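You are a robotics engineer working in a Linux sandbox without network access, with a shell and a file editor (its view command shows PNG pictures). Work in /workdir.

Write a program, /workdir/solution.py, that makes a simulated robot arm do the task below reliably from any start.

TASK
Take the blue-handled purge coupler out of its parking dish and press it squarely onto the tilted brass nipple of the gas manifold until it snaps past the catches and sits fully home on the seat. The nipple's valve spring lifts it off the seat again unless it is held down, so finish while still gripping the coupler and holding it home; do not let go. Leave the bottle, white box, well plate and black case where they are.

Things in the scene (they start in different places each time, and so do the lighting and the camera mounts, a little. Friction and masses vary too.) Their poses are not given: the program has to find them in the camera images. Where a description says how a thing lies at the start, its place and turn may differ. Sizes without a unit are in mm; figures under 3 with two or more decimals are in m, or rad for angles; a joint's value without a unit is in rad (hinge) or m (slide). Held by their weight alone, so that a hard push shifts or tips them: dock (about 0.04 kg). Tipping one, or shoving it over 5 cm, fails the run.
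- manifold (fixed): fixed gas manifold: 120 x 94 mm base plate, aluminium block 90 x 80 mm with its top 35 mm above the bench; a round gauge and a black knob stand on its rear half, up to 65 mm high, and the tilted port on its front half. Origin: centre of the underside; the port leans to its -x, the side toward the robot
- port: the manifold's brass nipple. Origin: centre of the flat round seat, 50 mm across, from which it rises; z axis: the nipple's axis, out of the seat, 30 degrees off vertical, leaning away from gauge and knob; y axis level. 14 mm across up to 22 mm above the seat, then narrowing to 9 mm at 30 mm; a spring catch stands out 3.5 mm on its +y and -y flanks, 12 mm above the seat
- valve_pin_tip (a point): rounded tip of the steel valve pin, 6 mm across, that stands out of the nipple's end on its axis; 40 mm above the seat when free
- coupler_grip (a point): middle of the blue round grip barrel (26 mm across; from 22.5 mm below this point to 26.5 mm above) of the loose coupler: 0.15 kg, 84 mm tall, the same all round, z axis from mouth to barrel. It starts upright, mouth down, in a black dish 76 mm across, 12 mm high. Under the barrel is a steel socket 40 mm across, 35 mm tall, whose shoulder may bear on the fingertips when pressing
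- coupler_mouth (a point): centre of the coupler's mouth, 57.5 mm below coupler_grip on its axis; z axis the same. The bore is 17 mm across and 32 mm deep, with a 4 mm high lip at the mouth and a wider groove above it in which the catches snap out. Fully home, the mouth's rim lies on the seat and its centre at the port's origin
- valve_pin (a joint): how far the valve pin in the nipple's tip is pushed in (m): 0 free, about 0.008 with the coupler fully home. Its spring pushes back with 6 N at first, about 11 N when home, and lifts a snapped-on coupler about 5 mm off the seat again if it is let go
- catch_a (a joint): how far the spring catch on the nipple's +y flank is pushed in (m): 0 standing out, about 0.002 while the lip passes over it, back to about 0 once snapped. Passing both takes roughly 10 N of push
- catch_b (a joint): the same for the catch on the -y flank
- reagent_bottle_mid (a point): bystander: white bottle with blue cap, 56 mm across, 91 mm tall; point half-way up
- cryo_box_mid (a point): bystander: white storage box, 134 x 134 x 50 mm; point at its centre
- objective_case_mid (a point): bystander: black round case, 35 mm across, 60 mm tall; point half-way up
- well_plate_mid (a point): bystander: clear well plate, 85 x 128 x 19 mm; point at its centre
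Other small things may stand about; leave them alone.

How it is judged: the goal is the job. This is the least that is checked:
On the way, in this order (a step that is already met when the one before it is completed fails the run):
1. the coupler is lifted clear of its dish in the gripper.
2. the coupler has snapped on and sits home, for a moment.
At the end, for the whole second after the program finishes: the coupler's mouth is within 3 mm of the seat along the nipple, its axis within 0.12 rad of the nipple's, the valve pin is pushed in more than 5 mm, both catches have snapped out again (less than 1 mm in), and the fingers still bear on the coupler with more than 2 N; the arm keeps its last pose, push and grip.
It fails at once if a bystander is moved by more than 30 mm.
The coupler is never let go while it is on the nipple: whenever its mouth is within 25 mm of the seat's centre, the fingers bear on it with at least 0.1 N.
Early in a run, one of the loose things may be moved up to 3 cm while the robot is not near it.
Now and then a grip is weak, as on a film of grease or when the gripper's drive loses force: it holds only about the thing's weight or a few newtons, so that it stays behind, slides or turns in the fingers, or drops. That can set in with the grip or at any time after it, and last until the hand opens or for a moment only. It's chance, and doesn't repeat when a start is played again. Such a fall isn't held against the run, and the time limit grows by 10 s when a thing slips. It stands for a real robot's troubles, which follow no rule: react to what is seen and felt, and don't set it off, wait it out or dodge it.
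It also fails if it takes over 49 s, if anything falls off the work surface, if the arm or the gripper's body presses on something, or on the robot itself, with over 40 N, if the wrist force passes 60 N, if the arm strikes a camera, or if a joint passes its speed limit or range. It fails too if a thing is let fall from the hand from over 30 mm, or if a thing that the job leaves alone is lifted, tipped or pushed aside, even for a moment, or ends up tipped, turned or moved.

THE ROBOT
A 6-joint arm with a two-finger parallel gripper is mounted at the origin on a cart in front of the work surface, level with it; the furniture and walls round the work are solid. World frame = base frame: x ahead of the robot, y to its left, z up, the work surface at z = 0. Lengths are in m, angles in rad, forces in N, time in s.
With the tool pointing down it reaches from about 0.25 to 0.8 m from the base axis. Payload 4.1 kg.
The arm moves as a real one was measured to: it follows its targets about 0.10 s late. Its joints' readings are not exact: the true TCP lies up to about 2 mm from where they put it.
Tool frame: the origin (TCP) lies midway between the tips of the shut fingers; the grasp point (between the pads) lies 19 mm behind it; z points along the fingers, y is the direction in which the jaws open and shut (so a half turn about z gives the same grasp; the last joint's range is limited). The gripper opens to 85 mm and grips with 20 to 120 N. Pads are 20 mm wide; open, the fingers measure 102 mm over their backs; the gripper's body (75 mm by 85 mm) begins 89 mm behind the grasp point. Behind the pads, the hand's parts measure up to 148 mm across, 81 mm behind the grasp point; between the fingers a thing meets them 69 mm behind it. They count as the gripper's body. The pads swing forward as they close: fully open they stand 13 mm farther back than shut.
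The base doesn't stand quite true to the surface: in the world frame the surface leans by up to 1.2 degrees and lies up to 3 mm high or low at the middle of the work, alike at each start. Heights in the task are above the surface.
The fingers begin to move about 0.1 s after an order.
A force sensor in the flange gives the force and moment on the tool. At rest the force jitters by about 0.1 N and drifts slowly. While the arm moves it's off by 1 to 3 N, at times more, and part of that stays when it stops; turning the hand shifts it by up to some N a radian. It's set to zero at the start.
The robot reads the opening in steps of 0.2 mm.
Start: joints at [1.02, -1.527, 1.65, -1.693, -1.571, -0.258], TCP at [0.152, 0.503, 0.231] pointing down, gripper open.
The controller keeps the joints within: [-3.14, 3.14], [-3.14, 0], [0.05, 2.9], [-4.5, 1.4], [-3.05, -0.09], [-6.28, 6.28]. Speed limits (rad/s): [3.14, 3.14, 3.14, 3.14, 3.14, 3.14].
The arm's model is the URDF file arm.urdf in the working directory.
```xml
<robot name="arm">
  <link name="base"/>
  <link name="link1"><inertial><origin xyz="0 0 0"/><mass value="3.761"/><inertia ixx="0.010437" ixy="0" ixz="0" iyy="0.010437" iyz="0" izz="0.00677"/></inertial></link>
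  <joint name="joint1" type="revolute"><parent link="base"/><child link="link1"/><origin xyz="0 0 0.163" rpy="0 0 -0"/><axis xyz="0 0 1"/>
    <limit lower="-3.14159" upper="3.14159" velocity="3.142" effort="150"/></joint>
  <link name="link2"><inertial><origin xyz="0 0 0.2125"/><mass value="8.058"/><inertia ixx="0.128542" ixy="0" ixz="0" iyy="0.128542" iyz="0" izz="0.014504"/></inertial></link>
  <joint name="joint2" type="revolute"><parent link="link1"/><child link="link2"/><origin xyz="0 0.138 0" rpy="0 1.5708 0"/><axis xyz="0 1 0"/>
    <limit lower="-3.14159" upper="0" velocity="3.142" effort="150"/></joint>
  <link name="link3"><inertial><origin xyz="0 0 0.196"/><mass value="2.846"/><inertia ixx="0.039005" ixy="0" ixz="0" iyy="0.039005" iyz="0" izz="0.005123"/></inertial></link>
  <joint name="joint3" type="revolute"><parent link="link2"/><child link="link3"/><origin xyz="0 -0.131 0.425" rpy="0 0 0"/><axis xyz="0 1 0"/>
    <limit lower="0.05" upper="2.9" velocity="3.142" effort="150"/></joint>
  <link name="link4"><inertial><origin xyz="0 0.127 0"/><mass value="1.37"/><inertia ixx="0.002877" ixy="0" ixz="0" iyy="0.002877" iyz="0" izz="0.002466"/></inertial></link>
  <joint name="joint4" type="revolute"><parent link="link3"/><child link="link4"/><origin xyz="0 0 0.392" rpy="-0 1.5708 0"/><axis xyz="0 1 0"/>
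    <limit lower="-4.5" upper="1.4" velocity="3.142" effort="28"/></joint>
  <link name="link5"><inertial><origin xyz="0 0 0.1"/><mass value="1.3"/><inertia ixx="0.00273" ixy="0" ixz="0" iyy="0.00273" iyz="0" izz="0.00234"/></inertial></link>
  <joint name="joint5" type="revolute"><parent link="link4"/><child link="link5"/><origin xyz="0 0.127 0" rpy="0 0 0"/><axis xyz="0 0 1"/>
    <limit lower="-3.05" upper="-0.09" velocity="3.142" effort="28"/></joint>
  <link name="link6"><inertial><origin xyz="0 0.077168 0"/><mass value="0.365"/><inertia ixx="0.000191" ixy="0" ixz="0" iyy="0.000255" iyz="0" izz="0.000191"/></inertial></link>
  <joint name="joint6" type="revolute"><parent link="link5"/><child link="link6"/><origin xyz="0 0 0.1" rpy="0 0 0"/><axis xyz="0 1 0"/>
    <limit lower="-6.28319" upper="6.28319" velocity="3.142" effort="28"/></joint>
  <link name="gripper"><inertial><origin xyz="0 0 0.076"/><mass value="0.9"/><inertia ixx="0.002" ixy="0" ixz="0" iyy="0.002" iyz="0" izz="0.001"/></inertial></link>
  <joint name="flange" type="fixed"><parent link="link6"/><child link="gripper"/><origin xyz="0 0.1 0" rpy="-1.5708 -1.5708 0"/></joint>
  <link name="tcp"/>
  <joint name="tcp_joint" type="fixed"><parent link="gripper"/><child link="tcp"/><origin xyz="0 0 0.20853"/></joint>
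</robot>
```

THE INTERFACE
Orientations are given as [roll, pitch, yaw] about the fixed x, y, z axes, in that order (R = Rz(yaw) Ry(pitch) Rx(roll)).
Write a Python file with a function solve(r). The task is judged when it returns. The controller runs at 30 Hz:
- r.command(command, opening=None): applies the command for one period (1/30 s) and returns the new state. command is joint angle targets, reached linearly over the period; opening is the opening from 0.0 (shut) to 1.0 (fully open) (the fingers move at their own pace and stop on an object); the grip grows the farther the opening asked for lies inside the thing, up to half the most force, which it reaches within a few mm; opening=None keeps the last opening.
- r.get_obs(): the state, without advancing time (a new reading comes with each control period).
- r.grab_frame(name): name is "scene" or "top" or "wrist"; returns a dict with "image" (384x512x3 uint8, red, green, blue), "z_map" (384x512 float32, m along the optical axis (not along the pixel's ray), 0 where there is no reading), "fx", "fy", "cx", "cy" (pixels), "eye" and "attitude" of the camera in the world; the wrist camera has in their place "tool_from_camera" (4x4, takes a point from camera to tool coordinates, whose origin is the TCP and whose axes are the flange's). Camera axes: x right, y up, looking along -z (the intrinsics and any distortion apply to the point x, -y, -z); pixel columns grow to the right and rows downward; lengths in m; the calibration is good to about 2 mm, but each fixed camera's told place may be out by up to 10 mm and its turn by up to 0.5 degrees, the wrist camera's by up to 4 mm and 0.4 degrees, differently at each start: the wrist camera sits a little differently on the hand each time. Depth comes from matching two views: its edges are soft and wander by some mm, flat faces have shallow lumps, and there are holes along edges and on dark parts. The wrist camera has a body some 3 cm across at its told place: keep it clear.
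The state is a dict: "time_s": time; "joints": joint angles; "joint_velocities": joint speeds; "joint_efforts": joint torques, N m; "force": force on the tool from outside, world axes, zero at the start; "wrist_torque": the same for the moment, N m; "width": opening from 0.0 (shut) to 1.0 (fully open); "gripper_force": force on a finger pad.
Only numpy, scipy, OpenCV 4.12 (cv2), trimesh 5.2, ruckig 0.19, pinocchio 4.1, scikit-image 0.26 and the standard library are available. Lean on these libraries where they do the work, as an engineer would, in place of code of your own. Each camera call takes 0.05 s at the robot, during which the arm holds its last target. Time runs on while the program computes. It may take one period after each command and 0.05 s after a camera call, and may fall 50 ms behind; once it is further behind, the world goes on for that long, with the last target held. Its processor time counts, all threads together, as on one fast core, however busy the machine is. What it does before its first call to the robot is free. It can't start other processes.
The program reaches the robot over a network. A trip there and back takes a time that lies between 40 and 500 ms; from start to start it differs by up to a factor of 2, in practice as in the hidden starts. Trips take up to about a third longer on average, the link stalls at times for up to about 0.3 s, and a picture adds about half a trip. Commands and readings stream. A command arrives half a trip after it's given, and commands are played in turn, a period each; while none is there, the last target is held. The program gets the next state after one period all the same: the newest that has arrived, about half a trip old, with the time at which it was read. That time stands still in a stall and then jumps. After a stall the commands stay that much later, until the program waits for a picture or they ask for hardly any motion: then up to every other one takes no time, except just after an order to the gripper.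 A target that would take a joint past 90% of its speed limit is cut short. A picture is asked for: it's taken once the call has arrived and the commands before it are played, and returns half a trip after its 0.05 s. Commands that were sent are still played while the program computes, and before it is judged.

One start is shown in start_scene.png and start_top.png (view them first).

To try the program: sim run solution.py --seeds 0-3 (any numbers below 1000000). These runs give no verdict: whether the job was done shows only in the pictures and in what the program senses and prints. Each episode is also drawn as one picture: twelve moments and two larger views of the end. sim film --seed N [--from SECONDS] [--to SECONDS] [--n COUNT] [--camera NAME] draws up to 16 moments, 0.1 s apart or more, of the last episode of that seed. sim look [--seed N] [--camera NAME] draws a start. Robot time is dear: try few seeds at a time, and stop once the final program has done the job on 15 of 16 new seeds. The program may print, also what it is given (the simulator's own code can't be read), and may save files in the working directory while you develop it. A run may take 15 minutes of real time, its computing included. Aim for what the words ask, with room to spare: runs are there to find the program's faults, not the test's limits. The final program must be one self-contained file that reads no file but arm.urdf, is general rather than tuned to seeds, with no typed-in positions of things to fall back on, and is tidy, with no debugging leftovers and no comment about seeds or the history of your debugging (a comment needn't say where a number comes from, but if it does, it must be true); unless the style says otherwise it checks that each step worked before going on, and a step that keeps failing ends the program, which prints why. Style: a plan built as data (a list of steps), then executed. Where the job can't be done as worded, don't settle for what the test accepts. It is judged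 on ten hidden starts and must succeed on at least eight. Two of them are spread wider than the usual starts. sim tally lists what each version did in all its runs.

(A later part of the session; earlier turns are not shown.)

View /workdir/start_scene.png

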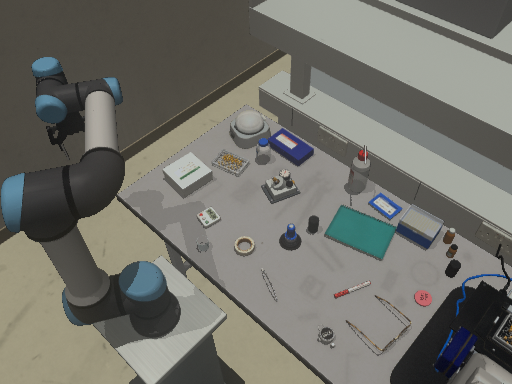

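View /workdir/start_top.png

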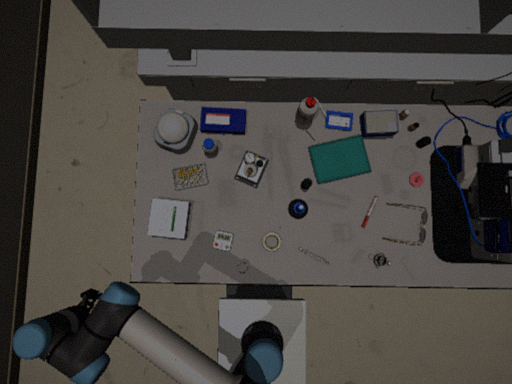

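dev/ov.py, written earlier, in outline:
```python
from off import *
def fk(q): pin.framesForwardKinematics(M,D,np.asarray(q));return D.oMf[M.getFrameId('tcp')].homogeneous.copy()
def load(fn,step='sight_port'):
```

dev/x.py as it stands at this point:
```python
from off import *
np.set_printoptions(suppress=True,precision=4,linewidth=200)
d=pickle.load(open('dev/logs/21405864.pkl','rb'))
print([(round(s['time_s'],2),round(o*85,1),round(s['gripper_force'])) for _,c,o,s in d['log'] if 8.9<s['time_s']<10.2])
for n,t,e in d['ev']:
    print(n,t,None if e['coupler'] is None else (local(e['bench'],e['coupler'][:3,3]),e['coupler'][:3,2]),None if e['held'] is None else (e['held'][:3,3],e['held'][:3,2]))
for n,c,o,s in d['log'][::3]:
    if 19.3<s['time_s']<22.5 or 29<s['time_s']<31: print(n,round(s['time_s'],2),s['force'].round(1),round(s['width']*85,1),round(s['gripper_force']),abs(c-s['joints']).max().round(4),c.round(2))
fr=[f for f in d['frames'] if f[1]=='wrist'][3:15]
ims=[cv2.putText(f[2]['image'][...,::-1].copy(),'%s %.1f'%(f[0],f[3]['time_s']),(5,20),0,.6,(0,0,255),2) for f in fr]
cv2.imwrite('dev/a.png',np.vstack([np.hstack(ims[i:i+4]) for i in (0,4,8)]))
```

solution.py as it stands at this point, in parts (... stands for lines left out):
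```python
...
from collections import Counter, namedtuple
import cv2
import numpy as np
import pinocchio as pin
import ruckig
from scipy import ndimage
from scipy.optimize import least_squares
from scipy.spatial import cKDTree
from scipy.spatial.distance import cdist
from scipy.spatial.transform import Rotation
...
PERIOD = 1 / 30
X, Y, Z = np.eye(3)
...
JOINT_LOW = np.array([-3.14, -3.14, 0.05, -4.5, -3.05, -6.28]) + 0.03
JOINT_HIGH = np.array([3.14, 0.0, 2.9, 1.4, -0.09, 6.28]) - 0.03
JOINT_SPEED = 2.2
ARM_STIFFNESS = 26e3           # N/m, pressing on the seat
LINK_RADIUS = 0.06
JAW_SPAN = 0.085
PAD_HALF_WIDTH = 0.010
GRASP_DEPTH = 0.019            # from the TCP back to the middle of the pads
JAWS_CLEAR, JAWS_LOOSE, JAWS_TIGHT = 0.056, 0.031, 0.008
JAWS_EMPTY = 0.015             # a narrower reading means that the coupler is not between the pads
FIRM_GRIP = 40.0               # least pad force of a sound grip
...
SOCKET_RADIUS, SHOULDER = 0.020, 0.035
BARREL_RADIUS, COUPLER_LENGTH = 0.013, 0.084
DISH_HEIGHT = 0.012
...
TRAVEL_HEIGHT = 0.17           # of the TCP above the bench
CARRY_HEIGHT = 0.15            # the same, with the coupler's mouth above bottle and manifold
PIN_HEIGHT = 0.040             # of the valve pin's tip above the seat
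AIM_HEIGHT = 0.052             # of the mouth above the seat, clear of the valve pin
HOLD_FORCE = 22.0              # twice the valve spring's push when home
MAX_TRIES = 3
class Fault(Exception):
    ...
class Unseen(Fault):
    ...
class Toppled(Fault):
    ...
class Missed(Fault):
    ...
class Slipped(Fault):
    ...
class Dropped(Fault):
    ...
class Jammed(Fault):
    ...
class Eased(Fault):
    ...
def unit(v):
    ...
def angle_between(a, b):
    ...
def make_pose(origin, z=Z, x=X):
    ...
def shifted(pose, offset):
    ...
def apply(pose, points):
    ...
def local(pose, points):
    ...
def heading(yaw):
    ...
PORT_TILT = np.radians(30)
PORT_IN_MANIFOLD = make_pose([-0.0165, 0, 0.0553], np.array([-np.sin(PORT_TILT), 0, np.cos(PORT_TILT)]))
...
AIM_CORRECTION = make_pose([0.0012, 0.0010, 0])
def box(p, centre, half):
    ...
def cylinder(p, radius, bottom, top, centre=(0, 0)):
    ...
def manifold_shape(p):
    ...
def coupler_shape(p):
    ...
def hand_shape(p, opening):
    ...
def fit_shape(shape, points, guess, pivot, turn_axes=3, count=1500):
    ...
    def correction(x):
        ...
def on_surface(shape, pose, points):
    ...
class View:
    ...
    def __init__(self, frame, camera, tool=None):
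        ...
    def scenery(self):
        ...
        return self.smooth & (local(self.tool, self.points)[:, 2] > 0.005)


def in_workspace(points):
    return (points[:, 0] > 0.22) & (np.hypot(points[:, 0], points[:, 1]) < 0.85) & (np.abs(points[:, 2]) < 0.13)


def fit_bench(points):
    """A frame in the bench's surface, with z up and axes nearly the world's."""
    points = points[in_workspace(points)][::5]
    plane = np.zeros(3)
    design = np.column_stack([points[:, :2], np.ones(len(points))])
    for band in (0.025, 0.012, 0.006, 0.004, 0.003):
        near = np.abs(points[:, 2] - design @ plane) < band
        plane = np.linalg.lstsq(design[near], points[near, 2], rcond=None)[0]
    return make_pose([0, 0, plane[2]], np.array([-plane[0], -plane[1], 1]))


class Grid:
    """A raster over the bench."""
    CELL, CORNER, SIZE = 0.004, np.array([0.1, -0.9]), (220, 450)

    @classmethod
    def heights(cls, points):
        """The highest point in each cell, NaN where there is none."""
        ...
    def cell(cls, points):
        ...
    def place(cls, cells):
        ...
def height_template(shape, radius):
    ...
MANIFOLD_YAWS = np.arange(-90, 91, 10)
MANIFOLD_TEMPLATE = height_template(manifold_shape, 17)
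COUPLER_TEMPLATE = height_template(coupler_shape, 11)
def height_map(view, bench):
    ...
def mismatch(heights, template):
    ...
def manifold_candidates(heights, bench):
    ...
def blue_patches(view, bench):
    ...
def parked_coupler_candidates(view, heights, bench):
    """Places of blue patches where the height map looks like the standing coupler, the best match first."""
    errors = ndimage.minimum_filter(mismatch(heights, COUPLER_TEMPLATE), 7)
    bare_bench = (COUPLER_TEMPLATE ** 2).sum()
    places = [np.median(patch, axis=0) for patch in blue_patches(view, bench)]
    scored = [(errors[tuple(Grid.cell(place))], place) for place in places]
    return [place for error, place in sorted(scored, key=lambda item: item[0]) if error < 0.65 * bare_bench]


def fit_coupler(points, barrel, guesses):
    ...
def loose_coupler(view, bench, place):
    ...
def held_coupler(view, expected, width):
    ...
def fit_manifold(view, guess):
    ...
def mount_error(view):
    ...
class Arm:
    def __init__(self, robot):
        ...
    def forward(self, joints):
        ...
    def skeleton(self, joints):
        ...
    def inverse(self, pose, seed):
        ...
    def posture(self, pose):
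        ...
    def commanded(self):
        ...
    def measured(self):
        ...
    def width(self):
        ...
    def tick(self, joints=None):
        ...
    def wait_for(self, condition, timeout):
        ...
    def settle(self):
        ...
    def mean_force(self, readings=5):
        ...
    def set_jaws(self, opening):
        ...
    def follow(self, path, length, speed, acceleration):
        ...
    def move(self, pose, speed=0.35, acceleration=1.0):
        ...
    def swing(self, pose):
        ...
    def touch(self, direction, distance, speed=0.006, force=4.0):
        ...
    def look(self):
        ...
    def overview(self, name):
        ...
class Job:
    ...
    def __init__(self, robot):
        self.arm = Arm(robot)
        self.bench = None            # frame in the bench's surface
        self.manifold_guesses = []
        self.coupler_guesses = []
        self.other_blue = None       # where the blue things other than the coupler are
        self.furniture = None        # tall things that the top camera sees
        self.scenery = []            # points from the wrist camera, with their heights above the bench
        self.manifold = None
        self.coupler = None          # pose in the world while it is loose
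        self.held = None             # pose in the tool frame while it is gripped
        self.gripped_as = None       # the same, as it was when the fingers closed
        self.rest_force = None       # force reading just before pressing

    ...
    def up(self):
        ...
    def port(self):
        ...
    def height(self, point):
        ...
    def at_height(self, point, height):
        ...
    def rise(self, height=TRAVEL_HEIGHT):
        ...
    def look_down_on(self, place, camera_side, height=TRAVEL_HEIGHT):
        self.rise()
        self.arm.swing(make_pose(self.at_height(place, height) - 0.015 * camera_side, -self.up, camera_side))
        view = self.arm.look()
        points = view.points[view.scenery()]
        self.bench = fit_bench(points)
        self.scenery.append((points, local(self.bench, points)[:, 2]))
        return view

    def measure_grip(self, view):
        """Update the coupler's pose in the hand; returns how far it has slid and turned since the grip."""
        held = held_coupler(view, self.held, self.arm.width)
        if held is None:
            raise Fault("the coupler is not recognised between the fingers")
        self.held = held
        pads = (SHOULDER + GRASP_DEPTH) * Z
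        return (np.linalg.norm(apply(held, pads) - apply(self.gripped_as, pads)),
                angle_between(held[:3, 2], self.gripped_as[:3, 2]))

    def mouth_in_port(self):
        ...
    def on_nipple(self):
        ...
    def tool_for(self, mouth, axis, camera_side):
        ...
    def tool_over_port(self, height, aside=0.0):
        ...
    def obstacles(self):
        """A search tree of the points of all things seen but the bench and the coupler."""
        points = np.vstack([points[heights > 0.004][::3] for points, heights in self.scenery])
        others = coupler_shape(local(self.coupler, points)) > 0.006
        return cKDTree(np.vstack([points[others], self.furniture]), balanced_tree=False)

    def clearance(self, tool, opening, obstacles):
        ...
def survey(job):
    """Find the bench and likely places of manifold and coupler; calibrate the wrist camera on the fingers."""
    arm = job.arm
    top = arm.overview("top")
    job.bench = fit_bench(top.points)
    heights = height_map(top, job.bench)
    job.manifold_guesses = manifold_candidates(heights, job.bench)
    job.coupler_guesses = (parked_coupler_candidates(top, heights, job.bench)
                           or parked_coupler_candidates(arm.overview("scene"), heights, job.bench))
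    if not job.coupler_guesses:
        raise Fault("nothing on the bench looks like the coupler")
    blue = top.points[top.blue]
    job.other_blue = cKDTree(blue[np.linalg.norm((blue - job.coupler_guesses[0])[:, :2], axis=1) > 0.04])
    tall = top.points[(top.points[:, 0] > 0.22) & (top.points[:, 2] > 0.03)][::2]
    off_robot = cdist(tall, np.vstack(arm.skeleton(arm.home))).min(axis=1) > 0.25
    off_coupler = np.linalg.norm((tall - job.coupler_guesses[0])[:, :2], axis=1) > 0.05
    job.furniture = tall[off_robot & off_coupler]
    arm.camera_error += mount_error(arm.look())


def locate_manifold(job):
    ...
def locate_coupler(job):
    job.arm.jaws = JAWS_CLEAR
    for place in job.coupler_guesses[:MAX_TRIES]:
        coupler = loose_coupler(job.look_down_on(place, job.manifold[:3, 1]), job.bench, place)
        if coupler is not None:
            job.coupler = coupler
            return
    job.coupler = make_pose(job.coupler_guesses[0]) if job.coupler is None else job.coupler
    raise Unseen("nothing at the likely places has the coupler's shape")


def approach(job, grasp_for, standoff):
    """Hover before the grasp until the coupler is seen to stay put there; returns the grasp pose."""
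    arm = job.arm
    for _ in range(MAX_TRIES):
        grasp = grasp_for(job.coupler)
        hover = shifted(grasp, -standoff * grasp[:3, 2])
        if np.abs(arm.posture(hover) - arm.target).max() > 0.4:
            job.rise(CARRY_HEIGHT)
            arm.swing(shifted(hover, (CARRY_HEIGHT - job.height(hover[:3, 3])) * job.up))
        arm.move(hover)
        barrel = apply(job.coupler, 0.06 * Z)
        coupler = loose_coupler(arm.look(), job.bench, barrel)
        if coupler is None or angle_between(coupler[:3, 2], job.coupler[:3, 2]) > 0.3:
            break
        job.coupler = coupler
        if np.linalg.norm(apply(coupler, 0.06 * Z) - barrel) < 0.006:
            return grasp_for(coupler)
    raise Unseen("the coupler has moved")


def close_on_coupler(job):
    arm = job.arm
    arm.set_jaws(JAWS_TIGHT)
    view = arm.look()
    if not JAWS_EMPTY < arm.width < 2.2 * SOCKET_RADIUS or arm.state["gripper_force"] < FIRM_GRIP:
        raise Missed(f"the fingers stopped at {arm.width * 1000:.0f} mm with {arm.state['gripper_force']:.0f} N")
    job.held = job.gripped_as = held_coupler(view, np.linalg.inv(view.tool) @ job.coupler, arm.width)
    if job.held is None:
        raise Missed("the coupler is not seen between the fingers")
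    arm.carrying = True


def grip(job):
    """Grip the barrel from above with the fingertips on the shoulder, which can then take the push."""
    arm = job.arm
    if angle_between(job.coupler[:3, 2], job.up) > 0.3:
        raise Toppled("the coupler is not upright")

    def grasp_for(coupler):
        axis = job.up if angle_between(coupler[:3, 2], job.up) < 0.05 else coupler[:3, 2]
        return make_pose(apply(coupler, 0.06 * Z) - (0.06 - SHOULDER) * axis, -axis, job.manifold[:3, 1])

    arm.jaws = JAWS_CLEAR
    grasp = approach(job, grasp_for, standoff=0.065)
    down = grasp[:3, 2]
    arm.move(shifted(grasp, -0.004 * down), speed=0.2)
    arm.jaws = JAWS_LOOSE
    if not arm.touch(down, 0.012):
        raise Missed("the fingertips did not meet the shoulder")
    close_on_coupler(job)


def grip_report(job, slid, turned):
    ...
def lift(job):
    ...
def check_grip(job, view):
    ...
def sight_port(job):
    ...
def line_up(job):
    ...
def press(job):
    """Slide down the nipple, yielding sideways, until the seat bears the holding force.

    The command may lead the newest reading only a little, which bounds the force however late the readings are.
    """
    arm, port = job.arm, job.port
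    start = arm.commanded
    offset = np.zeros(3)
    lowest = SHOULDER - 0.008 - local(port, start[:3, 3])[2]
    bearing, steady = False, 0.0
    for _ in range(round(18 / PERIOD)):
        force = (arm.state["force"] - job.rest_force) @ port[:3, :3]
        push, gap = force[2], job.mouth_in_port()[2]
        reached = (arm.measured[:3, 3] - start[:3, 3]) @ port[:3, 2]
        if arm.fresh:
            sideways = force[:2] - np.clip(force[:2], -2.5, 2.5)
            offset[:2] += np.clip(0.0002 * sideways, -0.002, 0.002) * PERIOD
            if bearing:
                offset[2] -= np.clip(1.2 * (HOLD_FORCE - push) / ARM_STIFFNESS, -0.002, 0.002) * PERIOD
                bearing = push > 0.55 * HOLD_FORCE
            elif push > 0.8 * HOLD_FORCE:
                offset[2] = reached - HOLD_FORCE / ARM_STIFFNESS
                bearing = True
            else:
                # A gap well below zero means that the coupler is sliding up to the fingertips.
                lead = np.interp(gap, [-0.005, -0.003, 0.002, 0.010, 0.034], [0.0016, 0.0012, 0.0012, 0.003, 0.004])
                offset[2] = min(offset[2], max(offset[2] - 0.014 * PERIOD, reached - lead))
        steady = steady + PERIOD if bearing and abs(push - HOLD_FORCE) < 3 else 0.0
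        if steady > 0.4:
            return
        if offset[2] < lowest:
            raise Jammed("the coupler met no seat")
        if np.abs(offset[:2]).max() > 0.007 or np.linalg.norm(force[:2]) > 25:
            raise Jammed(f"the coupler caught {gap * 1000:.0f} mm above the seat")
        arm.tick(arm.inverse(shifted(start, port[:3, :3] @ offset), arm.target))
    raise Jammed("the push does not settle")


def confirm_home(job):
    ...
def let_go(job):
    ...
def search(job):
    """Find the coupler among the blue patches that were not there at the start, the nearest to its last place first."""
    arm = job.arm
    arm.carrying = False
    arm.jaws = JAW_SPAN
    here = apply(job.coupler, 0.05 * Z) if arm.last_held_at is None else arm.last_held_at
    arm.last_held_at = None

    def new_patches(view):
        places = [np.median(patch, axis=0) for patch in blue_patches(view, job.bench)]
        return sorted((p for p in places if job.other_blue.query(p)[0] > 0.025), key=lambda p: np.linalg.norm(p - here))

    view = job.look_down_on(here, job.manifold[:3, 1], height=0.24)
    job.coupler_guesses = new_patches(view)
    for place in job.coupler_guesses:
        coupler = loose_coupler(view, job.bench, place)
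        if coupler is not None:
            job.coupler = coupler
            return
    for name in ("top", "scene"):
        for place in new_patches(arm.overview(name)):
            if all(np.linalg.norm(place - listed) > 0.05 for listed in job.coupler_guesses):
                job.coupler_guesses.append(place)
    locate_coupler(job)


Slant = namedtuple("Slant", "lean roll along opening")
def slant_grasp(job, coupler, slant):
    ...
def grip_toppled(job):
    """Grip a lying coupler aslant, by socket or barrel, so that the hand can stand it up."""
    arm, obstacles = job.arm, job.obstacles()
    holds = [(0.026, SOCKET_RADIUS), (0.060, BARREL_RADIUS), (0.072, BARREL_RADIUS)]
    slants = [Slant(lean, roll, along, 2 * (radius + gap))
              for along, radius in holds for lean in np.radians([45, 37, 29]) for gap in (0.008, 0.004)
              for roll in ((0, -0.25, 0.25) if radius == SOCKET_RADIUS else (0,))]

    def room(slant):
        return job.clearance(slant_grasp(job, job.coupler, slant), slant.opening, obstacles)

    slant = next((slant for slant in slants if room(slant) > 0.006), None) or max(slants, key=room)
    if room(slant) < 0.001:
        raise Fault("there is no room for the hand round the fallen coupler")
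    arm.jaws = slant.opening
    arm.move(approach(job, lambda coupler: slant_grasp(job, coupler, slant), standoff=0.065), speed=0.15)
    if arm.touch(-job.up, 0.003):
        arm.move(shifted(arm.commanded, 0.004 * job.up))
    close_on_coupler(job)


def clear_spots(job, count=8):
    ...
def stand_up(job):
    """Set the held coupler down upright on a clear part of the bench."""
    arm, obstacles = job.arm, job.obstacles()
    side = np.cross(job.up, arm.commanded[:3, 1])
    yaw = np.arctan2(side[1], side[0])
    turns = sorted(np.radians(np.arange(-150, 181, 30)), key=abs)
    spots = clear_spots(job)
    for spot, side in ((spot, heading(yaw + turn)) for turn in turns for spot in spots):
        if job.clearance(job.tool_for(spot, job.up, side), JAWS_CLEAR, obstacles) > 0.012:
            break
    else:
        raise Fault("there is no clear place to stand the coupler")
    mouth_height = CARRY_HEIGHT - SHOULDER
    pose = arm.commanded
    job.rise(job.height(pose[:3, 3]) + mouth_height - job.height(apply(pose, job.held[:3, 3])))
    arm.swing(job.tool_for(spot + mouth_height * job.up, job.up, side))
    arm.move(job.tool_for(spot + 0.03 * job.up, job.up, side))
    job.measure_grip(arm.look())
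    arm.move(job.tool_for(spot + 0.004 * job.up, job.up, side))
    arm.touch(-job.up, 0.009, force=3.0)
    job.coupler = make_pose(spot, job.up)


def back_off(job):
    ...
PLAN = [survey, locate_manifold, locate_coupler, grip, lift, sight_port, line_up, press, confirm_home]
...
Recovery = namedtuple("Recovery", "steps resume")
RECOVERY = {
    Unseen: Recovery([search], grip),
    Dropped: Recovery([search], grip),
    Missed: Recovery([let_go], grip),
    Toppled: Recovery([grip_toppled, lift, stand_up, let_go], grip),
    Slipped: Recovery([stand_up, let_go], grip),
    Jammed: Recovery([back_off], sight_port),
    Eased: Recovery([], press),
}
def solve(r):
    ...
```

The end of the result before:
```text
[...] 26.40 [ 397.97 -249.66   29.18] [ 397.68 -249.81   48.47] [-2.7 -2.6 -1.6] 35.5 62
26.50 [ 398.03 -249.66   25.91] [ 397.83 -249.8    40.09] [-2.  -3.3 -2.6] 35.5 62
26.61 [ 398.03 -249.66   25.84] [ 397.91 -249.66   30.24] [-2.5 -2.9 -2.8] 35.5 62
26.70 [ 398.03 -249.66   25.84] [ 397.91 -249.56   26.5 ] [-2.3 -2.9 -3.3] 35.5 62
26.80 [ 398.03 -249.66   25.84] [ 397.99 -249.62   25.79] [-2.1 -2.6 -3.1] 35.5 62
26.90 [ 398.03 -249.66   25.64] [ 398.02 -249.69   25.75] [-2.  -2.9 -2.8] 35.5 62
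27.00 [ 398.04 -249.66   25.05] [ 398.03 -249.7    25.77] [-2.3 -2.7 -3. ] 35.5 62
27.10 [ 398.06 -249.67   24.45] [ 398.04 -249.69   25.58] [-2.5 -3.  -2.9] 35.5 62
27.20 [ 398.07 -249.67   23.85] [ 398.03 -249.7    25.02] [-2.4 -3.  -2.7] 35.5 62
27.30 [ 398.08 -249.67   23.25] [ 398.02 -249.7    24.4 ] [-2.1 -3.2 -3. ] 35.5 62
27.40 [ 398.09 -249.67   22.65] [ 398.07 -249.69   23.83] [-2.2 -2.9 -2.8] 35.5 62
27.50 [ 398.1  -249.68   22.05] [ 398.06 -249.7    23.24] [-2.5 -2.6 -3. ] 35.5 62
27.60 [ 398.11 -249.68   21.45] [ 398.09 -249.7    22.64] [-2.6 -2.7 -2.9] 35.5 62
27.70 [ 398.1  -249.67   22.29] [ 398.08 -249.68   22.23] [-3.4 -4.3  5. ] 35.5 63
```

```bash
cd /workdir; cat > dev/x.py <<'E'
from ov import *
np.set_printoptions(precision=1)
for fn in sorted(glob.glob('dev/logs/*.pkl')):
    d=pickle.load(open(fn,'rb'));out=[]
    for st,n,f,o in d['frames']:
        if n=='wrist' and st in('locate_manifold','locate_coupler','search'):
            T=fk(o['joints']);v=View(f,T@shifted(f['tool_from_camera'],-d['cam']),T);b=fit_bench(v.points[v.scenery()]);out.append(np.r_[b[:2,2],-local(b,np.array([.5,-.05,0]))[2]]*1e3)
    top=fixed(d['frames'][0][2]);b=fit_bench(top.points);H=height_map(top,b);E=ndimage.minimum_filter(mismatch(H,COUPLER_TEMPLATE),7)/(COUPLER_TEMPLATE**2).sum()
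    sc=sorted(round(float(E[tuple(Grid.cell(np.median(p,0)))]),2) for p in blue_patches(top,b))[:2]
    er=np.min([mismatch(H,ndimage.rotate(MANIFOLD_TEMPLATE,y,reshape=False,order=1)) for y in MANIFOLD_YAWS],0);m=manifold_candidates(H,b)
    print(fn[9:],*out,sc,[round(float(er[tuple(Grid.cell(x[:3,3]))]),2) for x in m[:2]])
E
python dev/x.py
```

```text
21405864.pkl [-13.1  -3.    3.9] [-12.9  -2.8   3.7] [-12.9  -2.9   3.6] [-12.8  -2.3   3.4] [-12.8  -2.1   3.4] [0.19, 0.88] [0.02, 0.29]
21591134.pkl [-18.6  -1.6   4.2] [-18.    1.7   3.1] [0.22, 0.8] [0.04, 0.28]
21618297.pkl [-13.   -3.    3.9] [-13.   -2.8   3.8] [0.19, 0.88] [0.02, 0.29]
21829269.pkl [-16.4  -0.1   4.6] [-15.9   1.1   3.8] [0.14, 0.96] [0.06, 0.32]
21841190.pkl [-21.5  -2.1   3.4] [-21.4  -0.    3.2] [0.16, 0.93] [0.05, 0.33]
21850176.pkl [-19.6  -3.   -0.1] [-19.4  -0.5  -0.1] [0.29, 0.84] [0.04, 0.32]
21854832.pkl [-17.1  -0.8   0.3] [-16.2   1.2  -0.6] [0.39, 0.79] [0.04, 0.3]
22052906.pkl [-16.5  -0.2   4.6] [-15.9   1.2   3.8] [0.14, 0.96] [0.06, 0.32]
22053380.pkl [-21.7  -2.2   3.4] [-21.3  -0.    3.2] [0.16, 0.93] [0.05, 0.33]
22059303.pkl [-19.6  -3.   -0.1] [-19.3  -0.5  -0.1] [0.29, 0.84] [0.04, 0.32]
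22060809.pkl [-17.1  -0.6   0.4] [-16.2   1.3  -0.6] [0.39, 0.79] [0.04, 0.3]
22211082.pkl [-19.5   0.3   3.9] [-19.2   3.9   1.8] [-18.9   1.    3.9] [0.21, 0.93] [0.06, 0.29]
22217976.pkl [-22.4  -2.7   5.9] [-22.2   0.2   5.9] [-22.4  -2.4   6.7] [0.31, 0.79] [0.03, 0.34]
22255438.pkl [-19.9  -6.1   3.5] [-18.8  -5.2   4.5] [0.15, 0.93] [0.03, 0.3]
22358829.pkl [-16.6  -0.8   6.6] [-16.4   0.9   5.7] [-16.4   0.2   6.4] [-44.1 -14.1  12.4] [0.24, 0.75] [0.02, 0.32]
22759136.pkl [-19.7  -6.2   3.5] [-18.8  -5.3   4.5] [-19.1  -5.5   4.1] [0.15, 0.93] [0.03, 0.3]
22764580.pkl [-19.6   0.4   3.9] [-19.2   4.    1.8] [-19.    3.8   1.6] [0.21, 0.93] [0.06, 0.29]
22765331.pkl [-22.4  -2.8   5.9] [-22.   -0.2   5.9] [-21.9   0.    6.3] [0.31, 0.79] [0.03, 0.34]
22767350.pkl [-15.8  -2.7   1.4] [-14.8  -1.    0.9] [-14.7  -1.1   1. ] [0.16, 0.79] [0.03, 0.35]
```

```bash
cd /workdir; python - <<'E'
exec(open('dev/ed.py').read())
between("def fit_bench","class Grid",'''def fit_bench(points, prior, bands):
    """A frame in the bench's surface, z up: a plane fit in ever narrower bands round the commonest height."""
    points = points[in_workspace(points)][::5]
    design = np.column_stack([points[:, :2], np.ones(len(points))])
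    heights = local(prior, points)[:, 2]
    counts, edges = np.histogram(heights, np.arange(-0.025, 0.025, 0.002))
    heights -= edges[counts.argmax()] + 0.001
    for band in bands:
        near = np.abs(heights) < band
        plane = np.linalg.lstsq(design[near], points[near, 2], rcond=None)[0]
        heights = points[:, 2] - design @ plane
    return make_pose([0, 0, plane[2]], np.array([-plane[0], -plane[1], 1]))


''')
rep("self.bench = fit_bench(points)","self.bench = fit_bench(points, self.bench, (0.003, 0.002, 0.002))")
rep("fit_bench(top.points)","fit_bench(top.points, np.eye(4), (0.02, 0.012, 0.006, 0.004))")
rep("error < 0.65 * bare_bench","error < 1.5 * bare_bench")
rep('''        points = np.vstack([points[heights > 0.004][::3] for points, heights in self.scenery])
        others = coupler_shape(local(self.coupler, points)) > 0.006
        return cKDTree(np.vstack([points[others], self.furniture]), balanced_tree=False)
''','''        points = np.vstack([points[heights > 0.004][::3] for points, heights in self.scenery] + [self.furniture])
        for coupler in self.coupler_history:
            points = points[coupler_shape(local(coupler, points)) > 0.007]
        return cKDTree(points, balanced_tree=False)
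''')
rep("        self.held = None  ","        self.coupler_history = []    # poses at which the pictures of the scenery show it\n        self.held = None  ")
rep('''    def measure_grip(self''','''    def recognise_coupler(self, view, place):
        coupler = loose_coupler(view, self.bench, place)
        if coupler is not None:
            self.coupler = coupler
            self.coupler_history.append(coupler)
        return coupler is not None

    def measure_grip(self''')
between("        coupler = loose_coupler(job.look_down_on(","    raise Unseen(\"nothing at",'''        if job.recognise_coupler(job.look_down_on(place, job.manifold[:3, 1]), place):
            return
''')
between("    for place in job.coupler_guesses:\n        coupler = loose","    for name in",'''    if any(job.recognise_coupler(view, place) for place in job.coupler_guesses):
        return
''')
between("    blue = top.points[top.blue]","    arm.camera_error += ",'''    job.coupler = make_pose(job.at_height(job.coupler_guesses[0], 0))
    others = np.linalg.norm((top.points - job.coupler[:3, 3])[:, :2], axis=1) > 0.045
    job.other_blue = cKDTree(top.points[others & top.blue])
    tall = top.points[others & (top.points[:, 0] > 0.22) & (top.points[:, 2] > 0.03)][::2]
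    job.furniture = tall[cdist(tall, np.vstack(arm.skeleton(arm.home))).min(axis=1) > 0.25]
''')
between("def close_on_coupler","    job.held = job.gripped_as",'''def close_on_coupler(job):
    """Close the fingers, opening and closing them anew if the grip feels weak, and see how the coupler sits."""
    arm, opening = job.arm, job.arm.jaws
    for _ in range(MAX_TRIES):
        arm.set_jaws(JAWS_TIGHT)
        view = arm.look()
        report = f"the fingers stopped at {arm.width * 1000:.0f} mm with {arm.state['gripper_force']:.0f} N"
        if not JAWS_EMPTY < arm.width < 2.2 * SOCKET_RADIUS:
            raise Missed(report)
        if arm.state["gripper_force"] > FIRM_GRIP:
            break
        print(f"{arm.state['time_s']:.1f} s: gripping again: {report}")
        arm.set_jaws(opening)
    else:
        raise Missed(report)
''')
between("    def grasp_for(coupler):\n        axis = job.up if","    down = grasp",'''    def grasp_for(coupler, turn):
        axis = job.up if angle_between(coupler[:3, 2], job.up) < 0.05 else coupler[:3, 2]
        camera_side = apply(job.manifold, heading(np.pi / 2 + turn)) - job.manifold[:3, 3]
        return make_pose(apply(coupler, 0.06 * Z) - (0.06 - SHOULDER) * axis, -axis, camera_side)

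    obstacles = job.obstacles()
    turn, _ = roomiest(np.radians([0, -40, 40, -90]), 0.005,
                       lambda turn: job.clearance(grasp_for(job.coupler, turn), JAWS_CLEAR, obstacles))
    arm.jaws = JAWS_CLEAR
    grasp = approach(job, lambda coupler: grasp_for(coupler, turn), standoff=0.065)
''')
rep("apply(job.manifold, heading(np.pi / 2 + turn)) - job.manifold[:3, 3]","job.manifold[:3, :3] @ heading(np.pi / 2 + turn)")
rep("def approach(job",'''def roomiest(options, ample, clearance):
    """The first option with ample clearance, or else the one with the most; returns it with its clearance."""
    best = None, -np.inf
    for option in options:
        room = clearance(option)
        if room > best[1]:
            best = option, room
        if room >= ample:
            break
    return best


def approach(job''')
between("\n    def room(slant):","        raise Fault(\"there is no room",'''    slant, room = roomiest(slants, 0.006,
                           lambda slant: job.clearance(slant_grasp(job, job.coupler, slant), slant.opening, obstacles))
    if room < 0.001:
''')
between("    for spot, side in ((spot","    mouth_height =",'''    choice, room = roomiest(((spot, job.up, heading(yaw + turn)) for turn in turns for spot in spots), 0.012,
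                            lambda choice: job.clearance(job.tool_for(*choice), JAWS_CLEAR, obstacles))
    if room < 0.003:
        raise Fault("there is no clear place to stand the coupler")
    spot, _, side = choice
''')
rep("1.2 * (HOLD_FORCE - push)","1.5 * (HOLD_FORCE - push)")
save()
s=open('dev/x.py').read()
s=s.replace("b=fit_bench(top.points);","").replace("out=[]","out=[];b=fit_bench(fixed(d['frames'][0][2]).points,np.eye(4),(.02,.012,.006,.004));b0=b").replace("b=fit_bench(v.points[v.scenery()])","b=fit_bench(v.points[v.scenery()],b,(.003,.002,.002))").replace("top=fixed","b=b0;top=fixed")
open('dev/x.py','w').write(s)
E
python dev/x.py | tail -9; sed -n '/^class Job/,$p' solution.py
```

```text
22060809.pkl [-17.1  -0.7   0.4] [-16.2   1.2  -0.6] [0.39, 0.79] [0.04, 0.3]
22211082.pkl [-19.4   0.5   3.9] [-19.    3.8   1.8] [-18.9   1.    3.9] [0.21, 0.93] [0.06, 0.29]
22217976.pkl [-22.4  -2.6   5.9] [-22.1   0.2   5.8] [-22.4  -2.3   6.7] [0.32, 0.8] [0.03, 0.34]
22255438.pkl [-19.8  -6.2   3.5] [-18.7  -5.1   4.5] [0.15, 0.93] [0.03, 0.3]
22358829.pkl [-16.6  -0.8   6.6] [-16.4   0.9   5.7] [-16.3   0.2   6.4] [-16.4   1.4   5.3] [0.24, 0.76] [0.02, 0.32]
22759136.pkl [-19.7  -6.4   3.5] [-18.7  -5.2   4.5] [-19.1  -5.5   4.1] [0.15, 0.93] [0.03, 0.3]
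22764580.pkl [-19.5   0.6   4. ] [-19.1   3.9   1.8] [-18.9   3.8   1.6] [0.21, 0.93] [0.06, 0.29]
22765331.pkl [-22.5  -2.7   5.9] [-22.   -0.2   5.9] [-22.   -0.    6.3] [0.32, 0.8] [0.03, 0.34]
22767350.pkl [-15.8  -2.8   1.4] [-14.8  -1.1   0.9] [-14.7  -1.1   0.9] [0.16, 0.79] [0.03, 0.35]
class Job:
    """The robot and what is known so far."""

    def __init__(self, robot):
        self.arm = Arm(robot)
        self.bench = None            # frame in the bench's surface
        self.manifold_guesses = []
        self.coupler_guesses = []
        self.other_blue = None       # where the blue things other than the coupler are
        self.furniture = None        # tall things that the top camera sees
        self.scenery = []            # points from the wrist camera, with their heights above the bench
        self.manifold = None
        self.coupler = None          # pose in the world while it is loose
        self.coupler_history = []    # poses at which the pictures of the scenery show it
        self.held = None             # pose in the tool frame while it is gripped
        self.gripped_as = None       # the same, as it was when the fingers closed
        self.rest_force = None       # force reading just before pressing

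    @property
    def up(self):
        return self.bench[:3, 2]

    @property
    def port(self):
        return self.manifold @ PORT_IN_MANIFOLD @ AIM_CORRECTION

    def height(self, point):
        return local(self.bench, point)[2]

    def at_height(self, point, height):
        return point + (height - self.height(point)) * self.up

    def rise(self, height=TRAVEL_HEIGHT):
        pose = self.arm.commanded
        climb = height - self.height(pose[:3, 3])
        if climb > 0.01:
            self.arm.move(shifted(pose, climb * self.up))

    def look_down_on(self, place, camera_side, height=TRAVEL_HEIGHT):
        self.rise()
        self.arm.swing(make_pose(self.at_height(place, height) - 0.015 * camera_side, -self.up, camera_side))
        view = self.arm.look()
        points = view.points[view.scenery()]
        self.bench = fit_bench(points, self.bench, (0.003, 0.002, 0.002))
        self.scenery.append((points, local(self.bench, points)[:, 2]))
        return view

    def recognise_coupler(self, view, place):
        coupler = loose_coupler(view, self.bench, place)
        if coupler is not None:
            self.coupler = coupler
            self.coupler_history.append(coupler)
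        return coupler is not None

    def measure_grip(self, view):
        """Update the coupler's pose in the hand; returns how far it has slid and turned since the grip."""
        held = held_coupler(view, self.held, self.arm.width)
        if held is None:
            raise Fault("the coupler is not recognised between the fingers")
        self.held = held
        pads = (SHOULDER + GRASP_DEPTH) * Z
        return (np.linalg.norm(apply(held, pads) - apply(self.gripped_as, pads)),
                angle_between(held[:3, 2], self.gripped_as[:3, 2]))

    def mouth_in_port(self):
        return local(self.port, apply(self.arm.measured, self.held[:3, 3]))

    def on_nipple(self):
        mouth = self.mouth_in_port()
        return mouth[2] < PIN_HEIGHT and np.hypot(*mouth[:2]) < 0.008

    def tool_for(self, mouth, axis, camera_side):
        """The tool pose that puts the held coupler's mouth and axis as asked."""
        return make_pose(mouth, axis, camera_side) @ np.linalg.inv(make_pose(self.held[:3, 3], self.held[:3, 2]))

    def tool_over_port(self, height, aside=0.0):
        """The jaws open in the plane of the port's tilt, so that the coupler rests on the lower pad."""
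        port = self.port
        return self.tool_for(apply(port, np.array([0, -aside, height])), port[:3, 2], port[:3, 1])

    def obstacles(self):
        """A search tree of the points of all things seen but the bench and the coupler."""
        points = np.vstack([points[heights > 0.004][::3] for points, heights in self.scenery] + [self.furniture])
        for coupler in self.coupler_history:
            points = points[coupler_shape(local(coupler, points)) > 0.007]
        return cKDTree(points, balanced_tree=False)

    def clearance(self, tool, opening, obstacles):
        """The robot's least distance from the obstacles and from itself; negative if it cannot take the pose."""
        try:
            upper_arm, forearm, wrist = self.arm.skeleton(self.arm.posture(tool))
        except Fault:
            return -1.0
        links = np.vstack([forearm, wrist])
        near = obstacles.data[obstacles.query_ball_point(apply(tool, -0.09 * Z), 0.14)]
        return min(cdist(upper_arm, wrist).min() - 2.3 * LINK_RADIUS,
                   local(self.bench, links)[:, 2].min() - LINK_RADIUS - 0.02,
                   obstacles.query(links, distance_upper_bound=2 * LINK_RADIUS)[0].min() - LINK_RADIUS,
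                   hand_shape(local(tool, near), opening).min(initial=1.0))


# ---------------------------------------------------------------- steps of the job

def survey(job):
    """Find the bench and likely places of manifold and coupler; calibrate the wrist camera on the fingers."""
    arm = job.arm
    top = arm.overview("top")
    job.bench = fit_bench(top.points, np.eye(4), (0.02, 0.012, 0.006, 0.004))
    heights = height_map(top, job.bench)
    job.manifold_guesses = manifold_candidates(heights, job.bench)
    job.coupler_guesses = (parked_coupler_candidates(top, heights, job.bench)
                           or parked_coupler_candidates(arm.overview("scene"), heights, job.bench))
    if not job.coupler_guesses:
        raise Fault("nothing on the bench looks like the coupler")
    job.coupler = make_pose(job.at_height(job.coupler_guesses[0], 0))
    others = np.linalg.norm((top.points - job.coupler[:3, 3])[:, :2], axis=1) > 0.045
    job.other_blue = cKDTree(top.points[others & top.blue])
    tall = top.points[others & (top.points[:, 0] > 0.22) & (top.points[:, 2] > 0.03)][::2]
    job.furniture = tall[cdist(tall, np.vstack(arm.skeleton(arm.home))).min(axis=1) > 0.25]
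    arm.camera_error += mount_error(arm.look())


def locate_manifold(job):
    for guess in job.manifold_guesses:
        view = job.look_down_on(guess[:3, 3], guess[:3, 1])
        job.manifold = fit_manifold(view, make_pose(job.at_height(guess[:3, 3], 0), job.up, guess[:3, 0]))
        if job.manifold is not None:
            return
    raise Fault("nothing on the bench has the manifold's shape")


def locate_coupler(job):
    job.arm.jaws = JAWS_CLEAR
    for place in job.coupler_guesses[:MAX_TRIES]:
        if job.recognise_coupler(job.look_down_on(place, job.manifold[:3, 1]), place):
            return
    raise Unseen("nothing at the likely places has the coupler's shape")


def roomiest(options, ample, clearance):
    """The first option with ample clearance, or else the one with the most; returns it with its clearance."""
    best = None, -np.inf
    for option in options:
        room = clearance(option)
        if room > best[1]:
            best = option, room
        if room >= ample:
            break
    return best


def approach(job, grasp_for, standoff):
    """Hover before the grasp until the coupler is seen to stay put there; returns the grasp pose."""
    arm = job.arm
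    for _ in range(MAX_TRIES):
        grasp = grasp_for(job.coupler)
        hover = shifted(grasp, -standoff * grasp[:3, 2])
        if np.abs(arm.posture(hover) - arm.target).max() > 0.4:
            job.rise(CARRY_HEIGHT)
            arm.swing(shifted(hover, (CARRY_HEIGHT - job.height(hover[:3, 3])) * job.up))
        arm.move(hover)
        barrel = apply(job.coupler, 0.06 * Z)
        coupler = loose_coupler(arm.look(), job.bench, barrel)
        if coupler is None or angle_between(coupler[:3, 2], job.coupler[:3, 2]) > 0.3:
            break
        job.coupler = coupler
        if np.linalg.norm(apply(coupler, 0.06 * Z) - barrel) < 0.006:
            return grasp_for(coupler)
    raise Unseen("the coupler has moved")


def close_on_coupler(job):
    """Close the fingers, opening and closing them anew if the grip feels weak, and see how the coupler sits."""
    arm, opening = job.arm, job.arm.jaws
    for _ in range(MAX_TRIES):
        arm.set_jaws(JAWS_TIGHT)
        view = arm.look()
        report = f"the fingers stopped at {arm.width * 1000:.0f} mm with {arm.state['gripper_force']:.0f} N"
        if not JAWS_EMPTY < arm.width < 2.2 * SOCKET_RADIUS:
            raise Missed(report)
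        if arm.state["gripper_force"] > FIRM_GRIP:
            break
        print(f"{arm.state['time_s']:.1f} s: gripping again: {report}")
        arm.set_jaws(opening)
    else:
        raise Missed(report)
    job.held = job.gripped_as = held_coupler(view, np.linalg.inv(view.tool) @ job.coupler, arm.width)
    if job.held is None:
        raise Missed("the coupler is not seen between the fingers")
    arm.carrying = True


def grip(job):
    """Grip the barrel from above with the fingertips on the shoulder, which can then take the push."""
    arm = job.arm
    if angle_between(job.coupler[:3, 2], job.up) > 0.3:
        raise Toppled("the coupler is not upright")

    def grasp_for(coupler, turn):
        axis = job.up if angle_between(coupler[:3, 2], job.up) < 0.05 else coupler[:3, 2]
        camera_side = job.manifold[:3, :3] @ heading(np.pi / 2 + turn)
        return make_pose(apply(coupler, 0.06 * Z) - (0.06 - SHOULDER) * axis, -axis, camera_side)

    obstacles = job.obstacles()
    turn, _ = roomiest(np.radians([0, -40, 40, -90]), 0.005,
                       lambda turn: job.clearance(grasp_for(job.coupler, turn), JAWS_CLEAR, obstacles))
    arm.jaws = JAWS_CLEAR
    grasp = approach(job, lambda coupler: grasp_for(coupler, turn), standoff=0.065)
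    down = grasp[:3, 2]
    arm.move(shifted(grasp, -0.004 * down), speed=0.2)
    arm.jaws = JAWS_LOOSE
    if not arm.touch(down, 0.012):
        raise Missed("the fingertips did not meet the shoulder")
    close_on_coupler(job)


def grip_report(job, slid, turned):
    return (f"the coupler slid {slid * 1000:.0f} mm and turned {turned:.2f} rad "
            f"in a grip of {job.arm.state['gripper_force']:.0f} N")


def lift(job):
    """Lift the coupler a little, see that it follows, then lift it clear."""
    arm = job.arm
    start = arm.commanded
    arm.move(shifted(start, 0.008 * job.up))
    slid, turned = job.measure_grip(arm.look())
    if slid > 0.003 or turned > 0.1 or arm.state["gripper_force"] < FIRM_GRIP:
        report = grip_report(job, slid, turned)
        arm.touch(-job.up, 0.007)
        raise Missed(report)
    arm.move(shifted(start, (CARRY_HEIGHT - job.height(start[:3, 3])) * job.up))


def check_grip(job, view):
    """A short slide is allowed for, as the shoulder takes the push; a turn or a long slide needs a new grip."""
    slid, turned = job.measure_grip(view)
    if (slid > 0.025 or turned > 0.07) and not job.on_nipple():
        raise Slipped(grip_report(job, slid, turned))


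def sight_port(job):
    """Bring the coupler beside the nipple, already tilted, and measure both in one picture."""
    job.arm.move(job.tool_over_port(AIM_HEIGHT + 0.02, aside=0.045))
    view = job.arm.look()
    check_grip(job, view)
    manifold = fit_manifold(view, job.manifold)
    if manifold is None:
        raise Fault("the manifold is not recognised from close by")
    job.manifold = manifold


def line_up(job):
    arm = job.arm
    arm.move(job.tool_over_port(AIM_HEIGHT))
    check_grip(job, arm.look())
    job.rest_force = arm.mean_force(3)
    arm.move(job.tool_over_port(min(PIN_HEIGHT + 0.004, job.mouth_in_port()[2])))


def press(job):
    """Slide down the nipple, yielding sideways, until the seat bears the holding force.

    The command may lead the newest reading only a little, which bounds the force however late the readings are.
    """
    arm, port = job.arm, job.port
    start = arm.commanded
    offset = np.zeros(3)
    lowest = SHOULDER - 0.008 - local(port, start[:3, 3])[2]
    bearing, steady = False, 0.0
    for _ in range(round(18 / PERIOD)):
        force = (arm.state["force"] - job.rest_force) @ port[:3, :3]
        push, gap = force[2], job.mouth_in_port()[2]
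        reached = (arm.measured[:3, 3] - start[:3, 3]) @ port[:3, 2]
        if arm.fresh:
            sideways = force[:2] - np.clip(force[:2], -2.5, 2.5)
            offset[:2] += np.clip(0.0002 * sideways, -0.002, 0.002) * PERIOD
            if bearing:
                offset[2] -= np.clip(1.5 * (HOLD_FORCE - push) / ARM_STIFFNESS, -0.002, 0.002) * PERIOD
                bearing = push > 0.55 * HOLD_FORCE
            elif push > 0.8 * HOLD_FORCE:
                offset[2] = reached - HOLD_FORCE / ARM_STIFFNESS
                bearing = True
            else:
                # A gap well below zero means that the coupler is sliding up to the fingertips.
                lead = np.interp(gap, [-0.005, -0.003, 0.002, 0.010, 0.034], [0.0016, 0.0012, 0.0012, 0.003, 0.004])
                offset[2] = min(offset[2], max(offset[2] - 0.014 * PERIOD, reached - lead))
        steady = steady + PERIOD if bearing and abs(push - HOLD_FORCE) < 3 else 0.0
        if steady > 0.4:
            return
        if offset[2] < lowest:
            raise Jammed("the coupler met no seat")
        if np.abs(offset[:2]).max() > 0.007 or np.linalg.norm(force[:2]) > 25:
            raise Jammed(f"the coupler caught {gap * 1000:.0f} mm above the seat")
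        arm.tick(arm.inverse(shifted(start, port[:3, :3] @ offset), arm.target))
    raise Jammed("the push does not settle")


def confirm_home(job):
    """See the mouth on the seat, and feel the push and the grip."""
    arm, port = job.arm, job.port
    view = arm.look()
    job.measure_grip(view)
    coupler = view.tool @ job.held
    mouth = local(port, coupler[:3, 3])
    tilt = angle_between(coupler[:3, 2], port[:3, 2])
    push = (arm.mean_force() - job.rest_force) @ port[:3, 2]
    report = (f"mouth {mouth[2] * 1000:.1f} mm above the seat, {np.hypot(*mouth[:2]) * 1000:.1f} mm off its centre, "
              f"tilt {tilt:.3f} rad, push {push:.0f} N, grip {arm.state['gripper_force']:.0f} N")
    if push < 0.7 * HOLD_FORCE:
        raise Eased(report)
    if mouth[2] > 0.002 or np.hypot(*mouth[:2]) > 0.006 or tilt > 0.1:
        raise Jammed(report)
    print("home:", report)


# ---------------------------------------------------------------- steps of the recoveries

def let_go(job):
    """Open the hand round a supported coupler and draw it back."""
    arm = job.arm
    arm.carrying, arm.last_held_at = False, None
    arm.set_jaws(JAWS_CLEAR)
    pose = arm.commanded
    arm.move(shifted(pose, -0.065 * pose[:3, 2]), speed=0.2)


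def search(job):
    """Find the coupler among the blue patches that were not there at the start, the nearest to its last place first."""
    arm = job.arm
    arm.carrying = False
    arm.jaws = JAW_SPAN
    here = apply(job.coupler, 0.05 * Z) if arm.last_held_at is None else arm.last_held_at
    arm.last_held_at = None

    def new_patches(view):
        places = [np.median(patch, axis=0) for patch in blue_patches(view, job.bench)]
        return sorted((p for p in places if job.other_blue.query(p)[0] > 0.025), key=lambda p: np.linalg.norm(p - here))

    view = job.look_down_on(here, job.manifold[:3, 1], height=0.24)
    job.coupler_guesses = new_patches(view)
    if any(job.recognise_coupler(view, place) for place in job.coupler_guesses):
        return
    for name in ("top", "scene"):
        for place in new_patches(arm.overview(name)):
            if all(np.linalg.norm(place - listed) > 0.05 for listed in job.coupler_guesses):
                job.coupler_guesses.append(place)
    locate_coupler(job)


Slant = namedtuple("Slant", "lean roll along opening")


def slant_grasp(job, coupler, slant):
    """A grasp on a lying coupler: the hand leans toward the barrel's end and rolls about the axis."""
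    axis = coupler[:3, 2]
    level = unit(axis - (axis @ job.up) * job.up)
    lean = min(slant.lean, angle_between(axis, job.up))
    roll = Rotation.from_rotvec(slant.roll * axis)
    z = roll.apply(-np.sin(lean) * level - np.cos(lean) * job.up)
    grasp = make_pose(apply(coupler, slant.along * Z) + GRASP_DEPTH * z, z, roll.apply(-level))
    half_span = slant.opening / 2 + 0.005
    tips = np.array([[x, y, 0] for x in (-PAD_HALF_WIDTH, PAD_HALF_WIDTH) for y in (-half_span, half_span)])
    lowest = local(job.bench, apply(grasp, tips))[:, 2].min()
    return shifted(grasp, max(0, 0.006 - lowest) / (z @ job.up) * z)


def grip_toppled(job):
    """Grip a lying coupler aslant, by socket or barrel, so that the hand can stand it up."""
    arm, obstacles = job.arm, job.obstacles()
    holds = [(0.026, SOCKET_RADIUS), (0.060, BARREL_RADIUS), (0.072, BARREL_RADIUS)]
    slants = [Slant(lean, roll, along, 2 * (radius + gap))
              for along, radius in holds for lean in np.radians([45, 37, 29]) for gap in (0.008, 0.004)
              for roll in ((0, -0.25, 0.25) if radius == SOCKET_RADIUS else (0,))]
    slant, room = roomiest(slants, 0.006,
                           lambda slant: job.clearance(slant_grasp(job, job.coupler, slant), slant.opening, obstacles))
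    if room < 0.001:
        raise Fault("there is no room for the hand round the fallen coupler")
    arm.jaws = slant.opening
    arm.move(approach(job, lambda coupler: slant_grasp(job, coupler, slant), standoff=0.065), speed=0.15)
    if arm.touch(-job.up, 0.003):
        arm.move(shifted(arm.commanded, 0.004 * job.up))
    close_on_coupler(job)


def clear_spots(job, count=8):
    """Places where the wrist camera saw bare bench, the roomiest and nearest to the hand first."""
    heights = np.fmax.reduce([Grid.heights(np.column_stack([p[:, :2], h])) for p, h in job.scenery])
    room = ndimage.distance_transform_edt(np.abs(heights) < 0.003) * Grid.CELL
    places = apply(job.bench, Grid.place(np.argwhere(room > 0.036)))
    distances = np.linalg.norm((places - job.arm.commanded[:3, 3])[:, :2], axis=1)
    places = places[np.argsort(0.15 * distances - np.minimum(room[room > 0.036], 0.06))]
    reach = np.hypot(places[:, 0], places[:, 1])
    places, spots = places[(reach > 0.38) & (reach < 0.7)], []
    while len(places) and len(spots) < count:
        spots.append(places[0])
        places = places[np.linalg.norm(places - places[0], axis=1) > 0.04]
    return spots


def stand_up(job):
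    """Set the held coupler down upright on a clear part of the bench."""
    arm, obstacles = job.arm, job.obstacles()
    side = np.cross(job.up, arm.commanded[:3, 1])
    yaw = np.arctan2(side[1], side[0])
    turns = sorted(np.radians(np.arange(-150, 181, 30)), key=abs)
    spots = clear_spots(job)
    choice, room = roomiest(((spot, job.up, heading(yaw + turn)) for turn in turns for spot in spots), 0.012,
                            lambda choice: job.clearance(job.tool_for(*choice), JAWS_CLEAR, obstacles))
    if room < 0.003:
        raise Fault("there is no clear place to stand the coupler")
    spot, _, side = choice
    mouth_height = CARRY_HEIGHT - SHOULDER
    pose = arm.commanded
    job.rise(job.height(pose[:3, 3]) + mouth_height - job.height(apply(pose, job.held[:3, 3])))
    arm.swing(job.tool_for(spot + mouth_height * job.up, job.up, side))
    arm.move(job.tool_for(spot + 0.03 * job.up, job.up, side))
    job.measure_grip(arm.look())
    arm.move(job.tool_for(spot + 0.004 * job.up, job.up, side))
    arm.touch(-job.up, 0.009, force=3.0)
    job.coupler = make_pose(spot, job.up)


def back_off(job):
    """Draw the coupler back along the nipple."""
    arm, port = job.arm, job.port
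    gap = local(port, apply(arm.commanded, job.held[:3, 3]))[2]
    arm.move(shifted(arm.commanded, (AIM_HEIGHT - gap) * port[:3, 2]), speed=0.03)


# ---------------------------------------------------------------- the plan

PLAN = [survey, locate_manifold, locate_coupler, grip, lift, sight_port, line_up, press, confirm_home]

# For each kind of fault: the steps that mend it, and the step at which the plan is taken up again.
Recovery = namedtuple("Recovery", "steps resume")
RECOVERY = {
    Unseen: Recovery([search], grip),
    Dropped: Recovery([search], grip),
    Missed: Recovery([let_go], grip),
    Toppled: Recovery([grip_toppled, lift, stand_up, let_go], grip),
    Slipped: Recovery([stand_up, let_go], grip),
    Jammed: Recovery([back_off], sight_port),
    Eased: Recovery([], press),
}


def solve(r):
    job = Job(r)
    todo, failures = list(PLAN), Counter()
    while todo:
        step = todo.pop(0)
        try:
            step(job)
        except Fault as fault:
            failures[step, type(fault)] += 1
            print(f"{job.arm.state['time_s']:.1f} s: {step.__name__} failed: {fault}")
            if failures[step, type(fault)] > MAX_TRIES:
                print(f"giving up: {step.__name__} keeps failing")
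                return
            recovery = RECOVERY.get(type(fault))
            todo = recovery.steps + PLAN[PLAN.index(recovery.resume):] if recovery else [step] + todo
```

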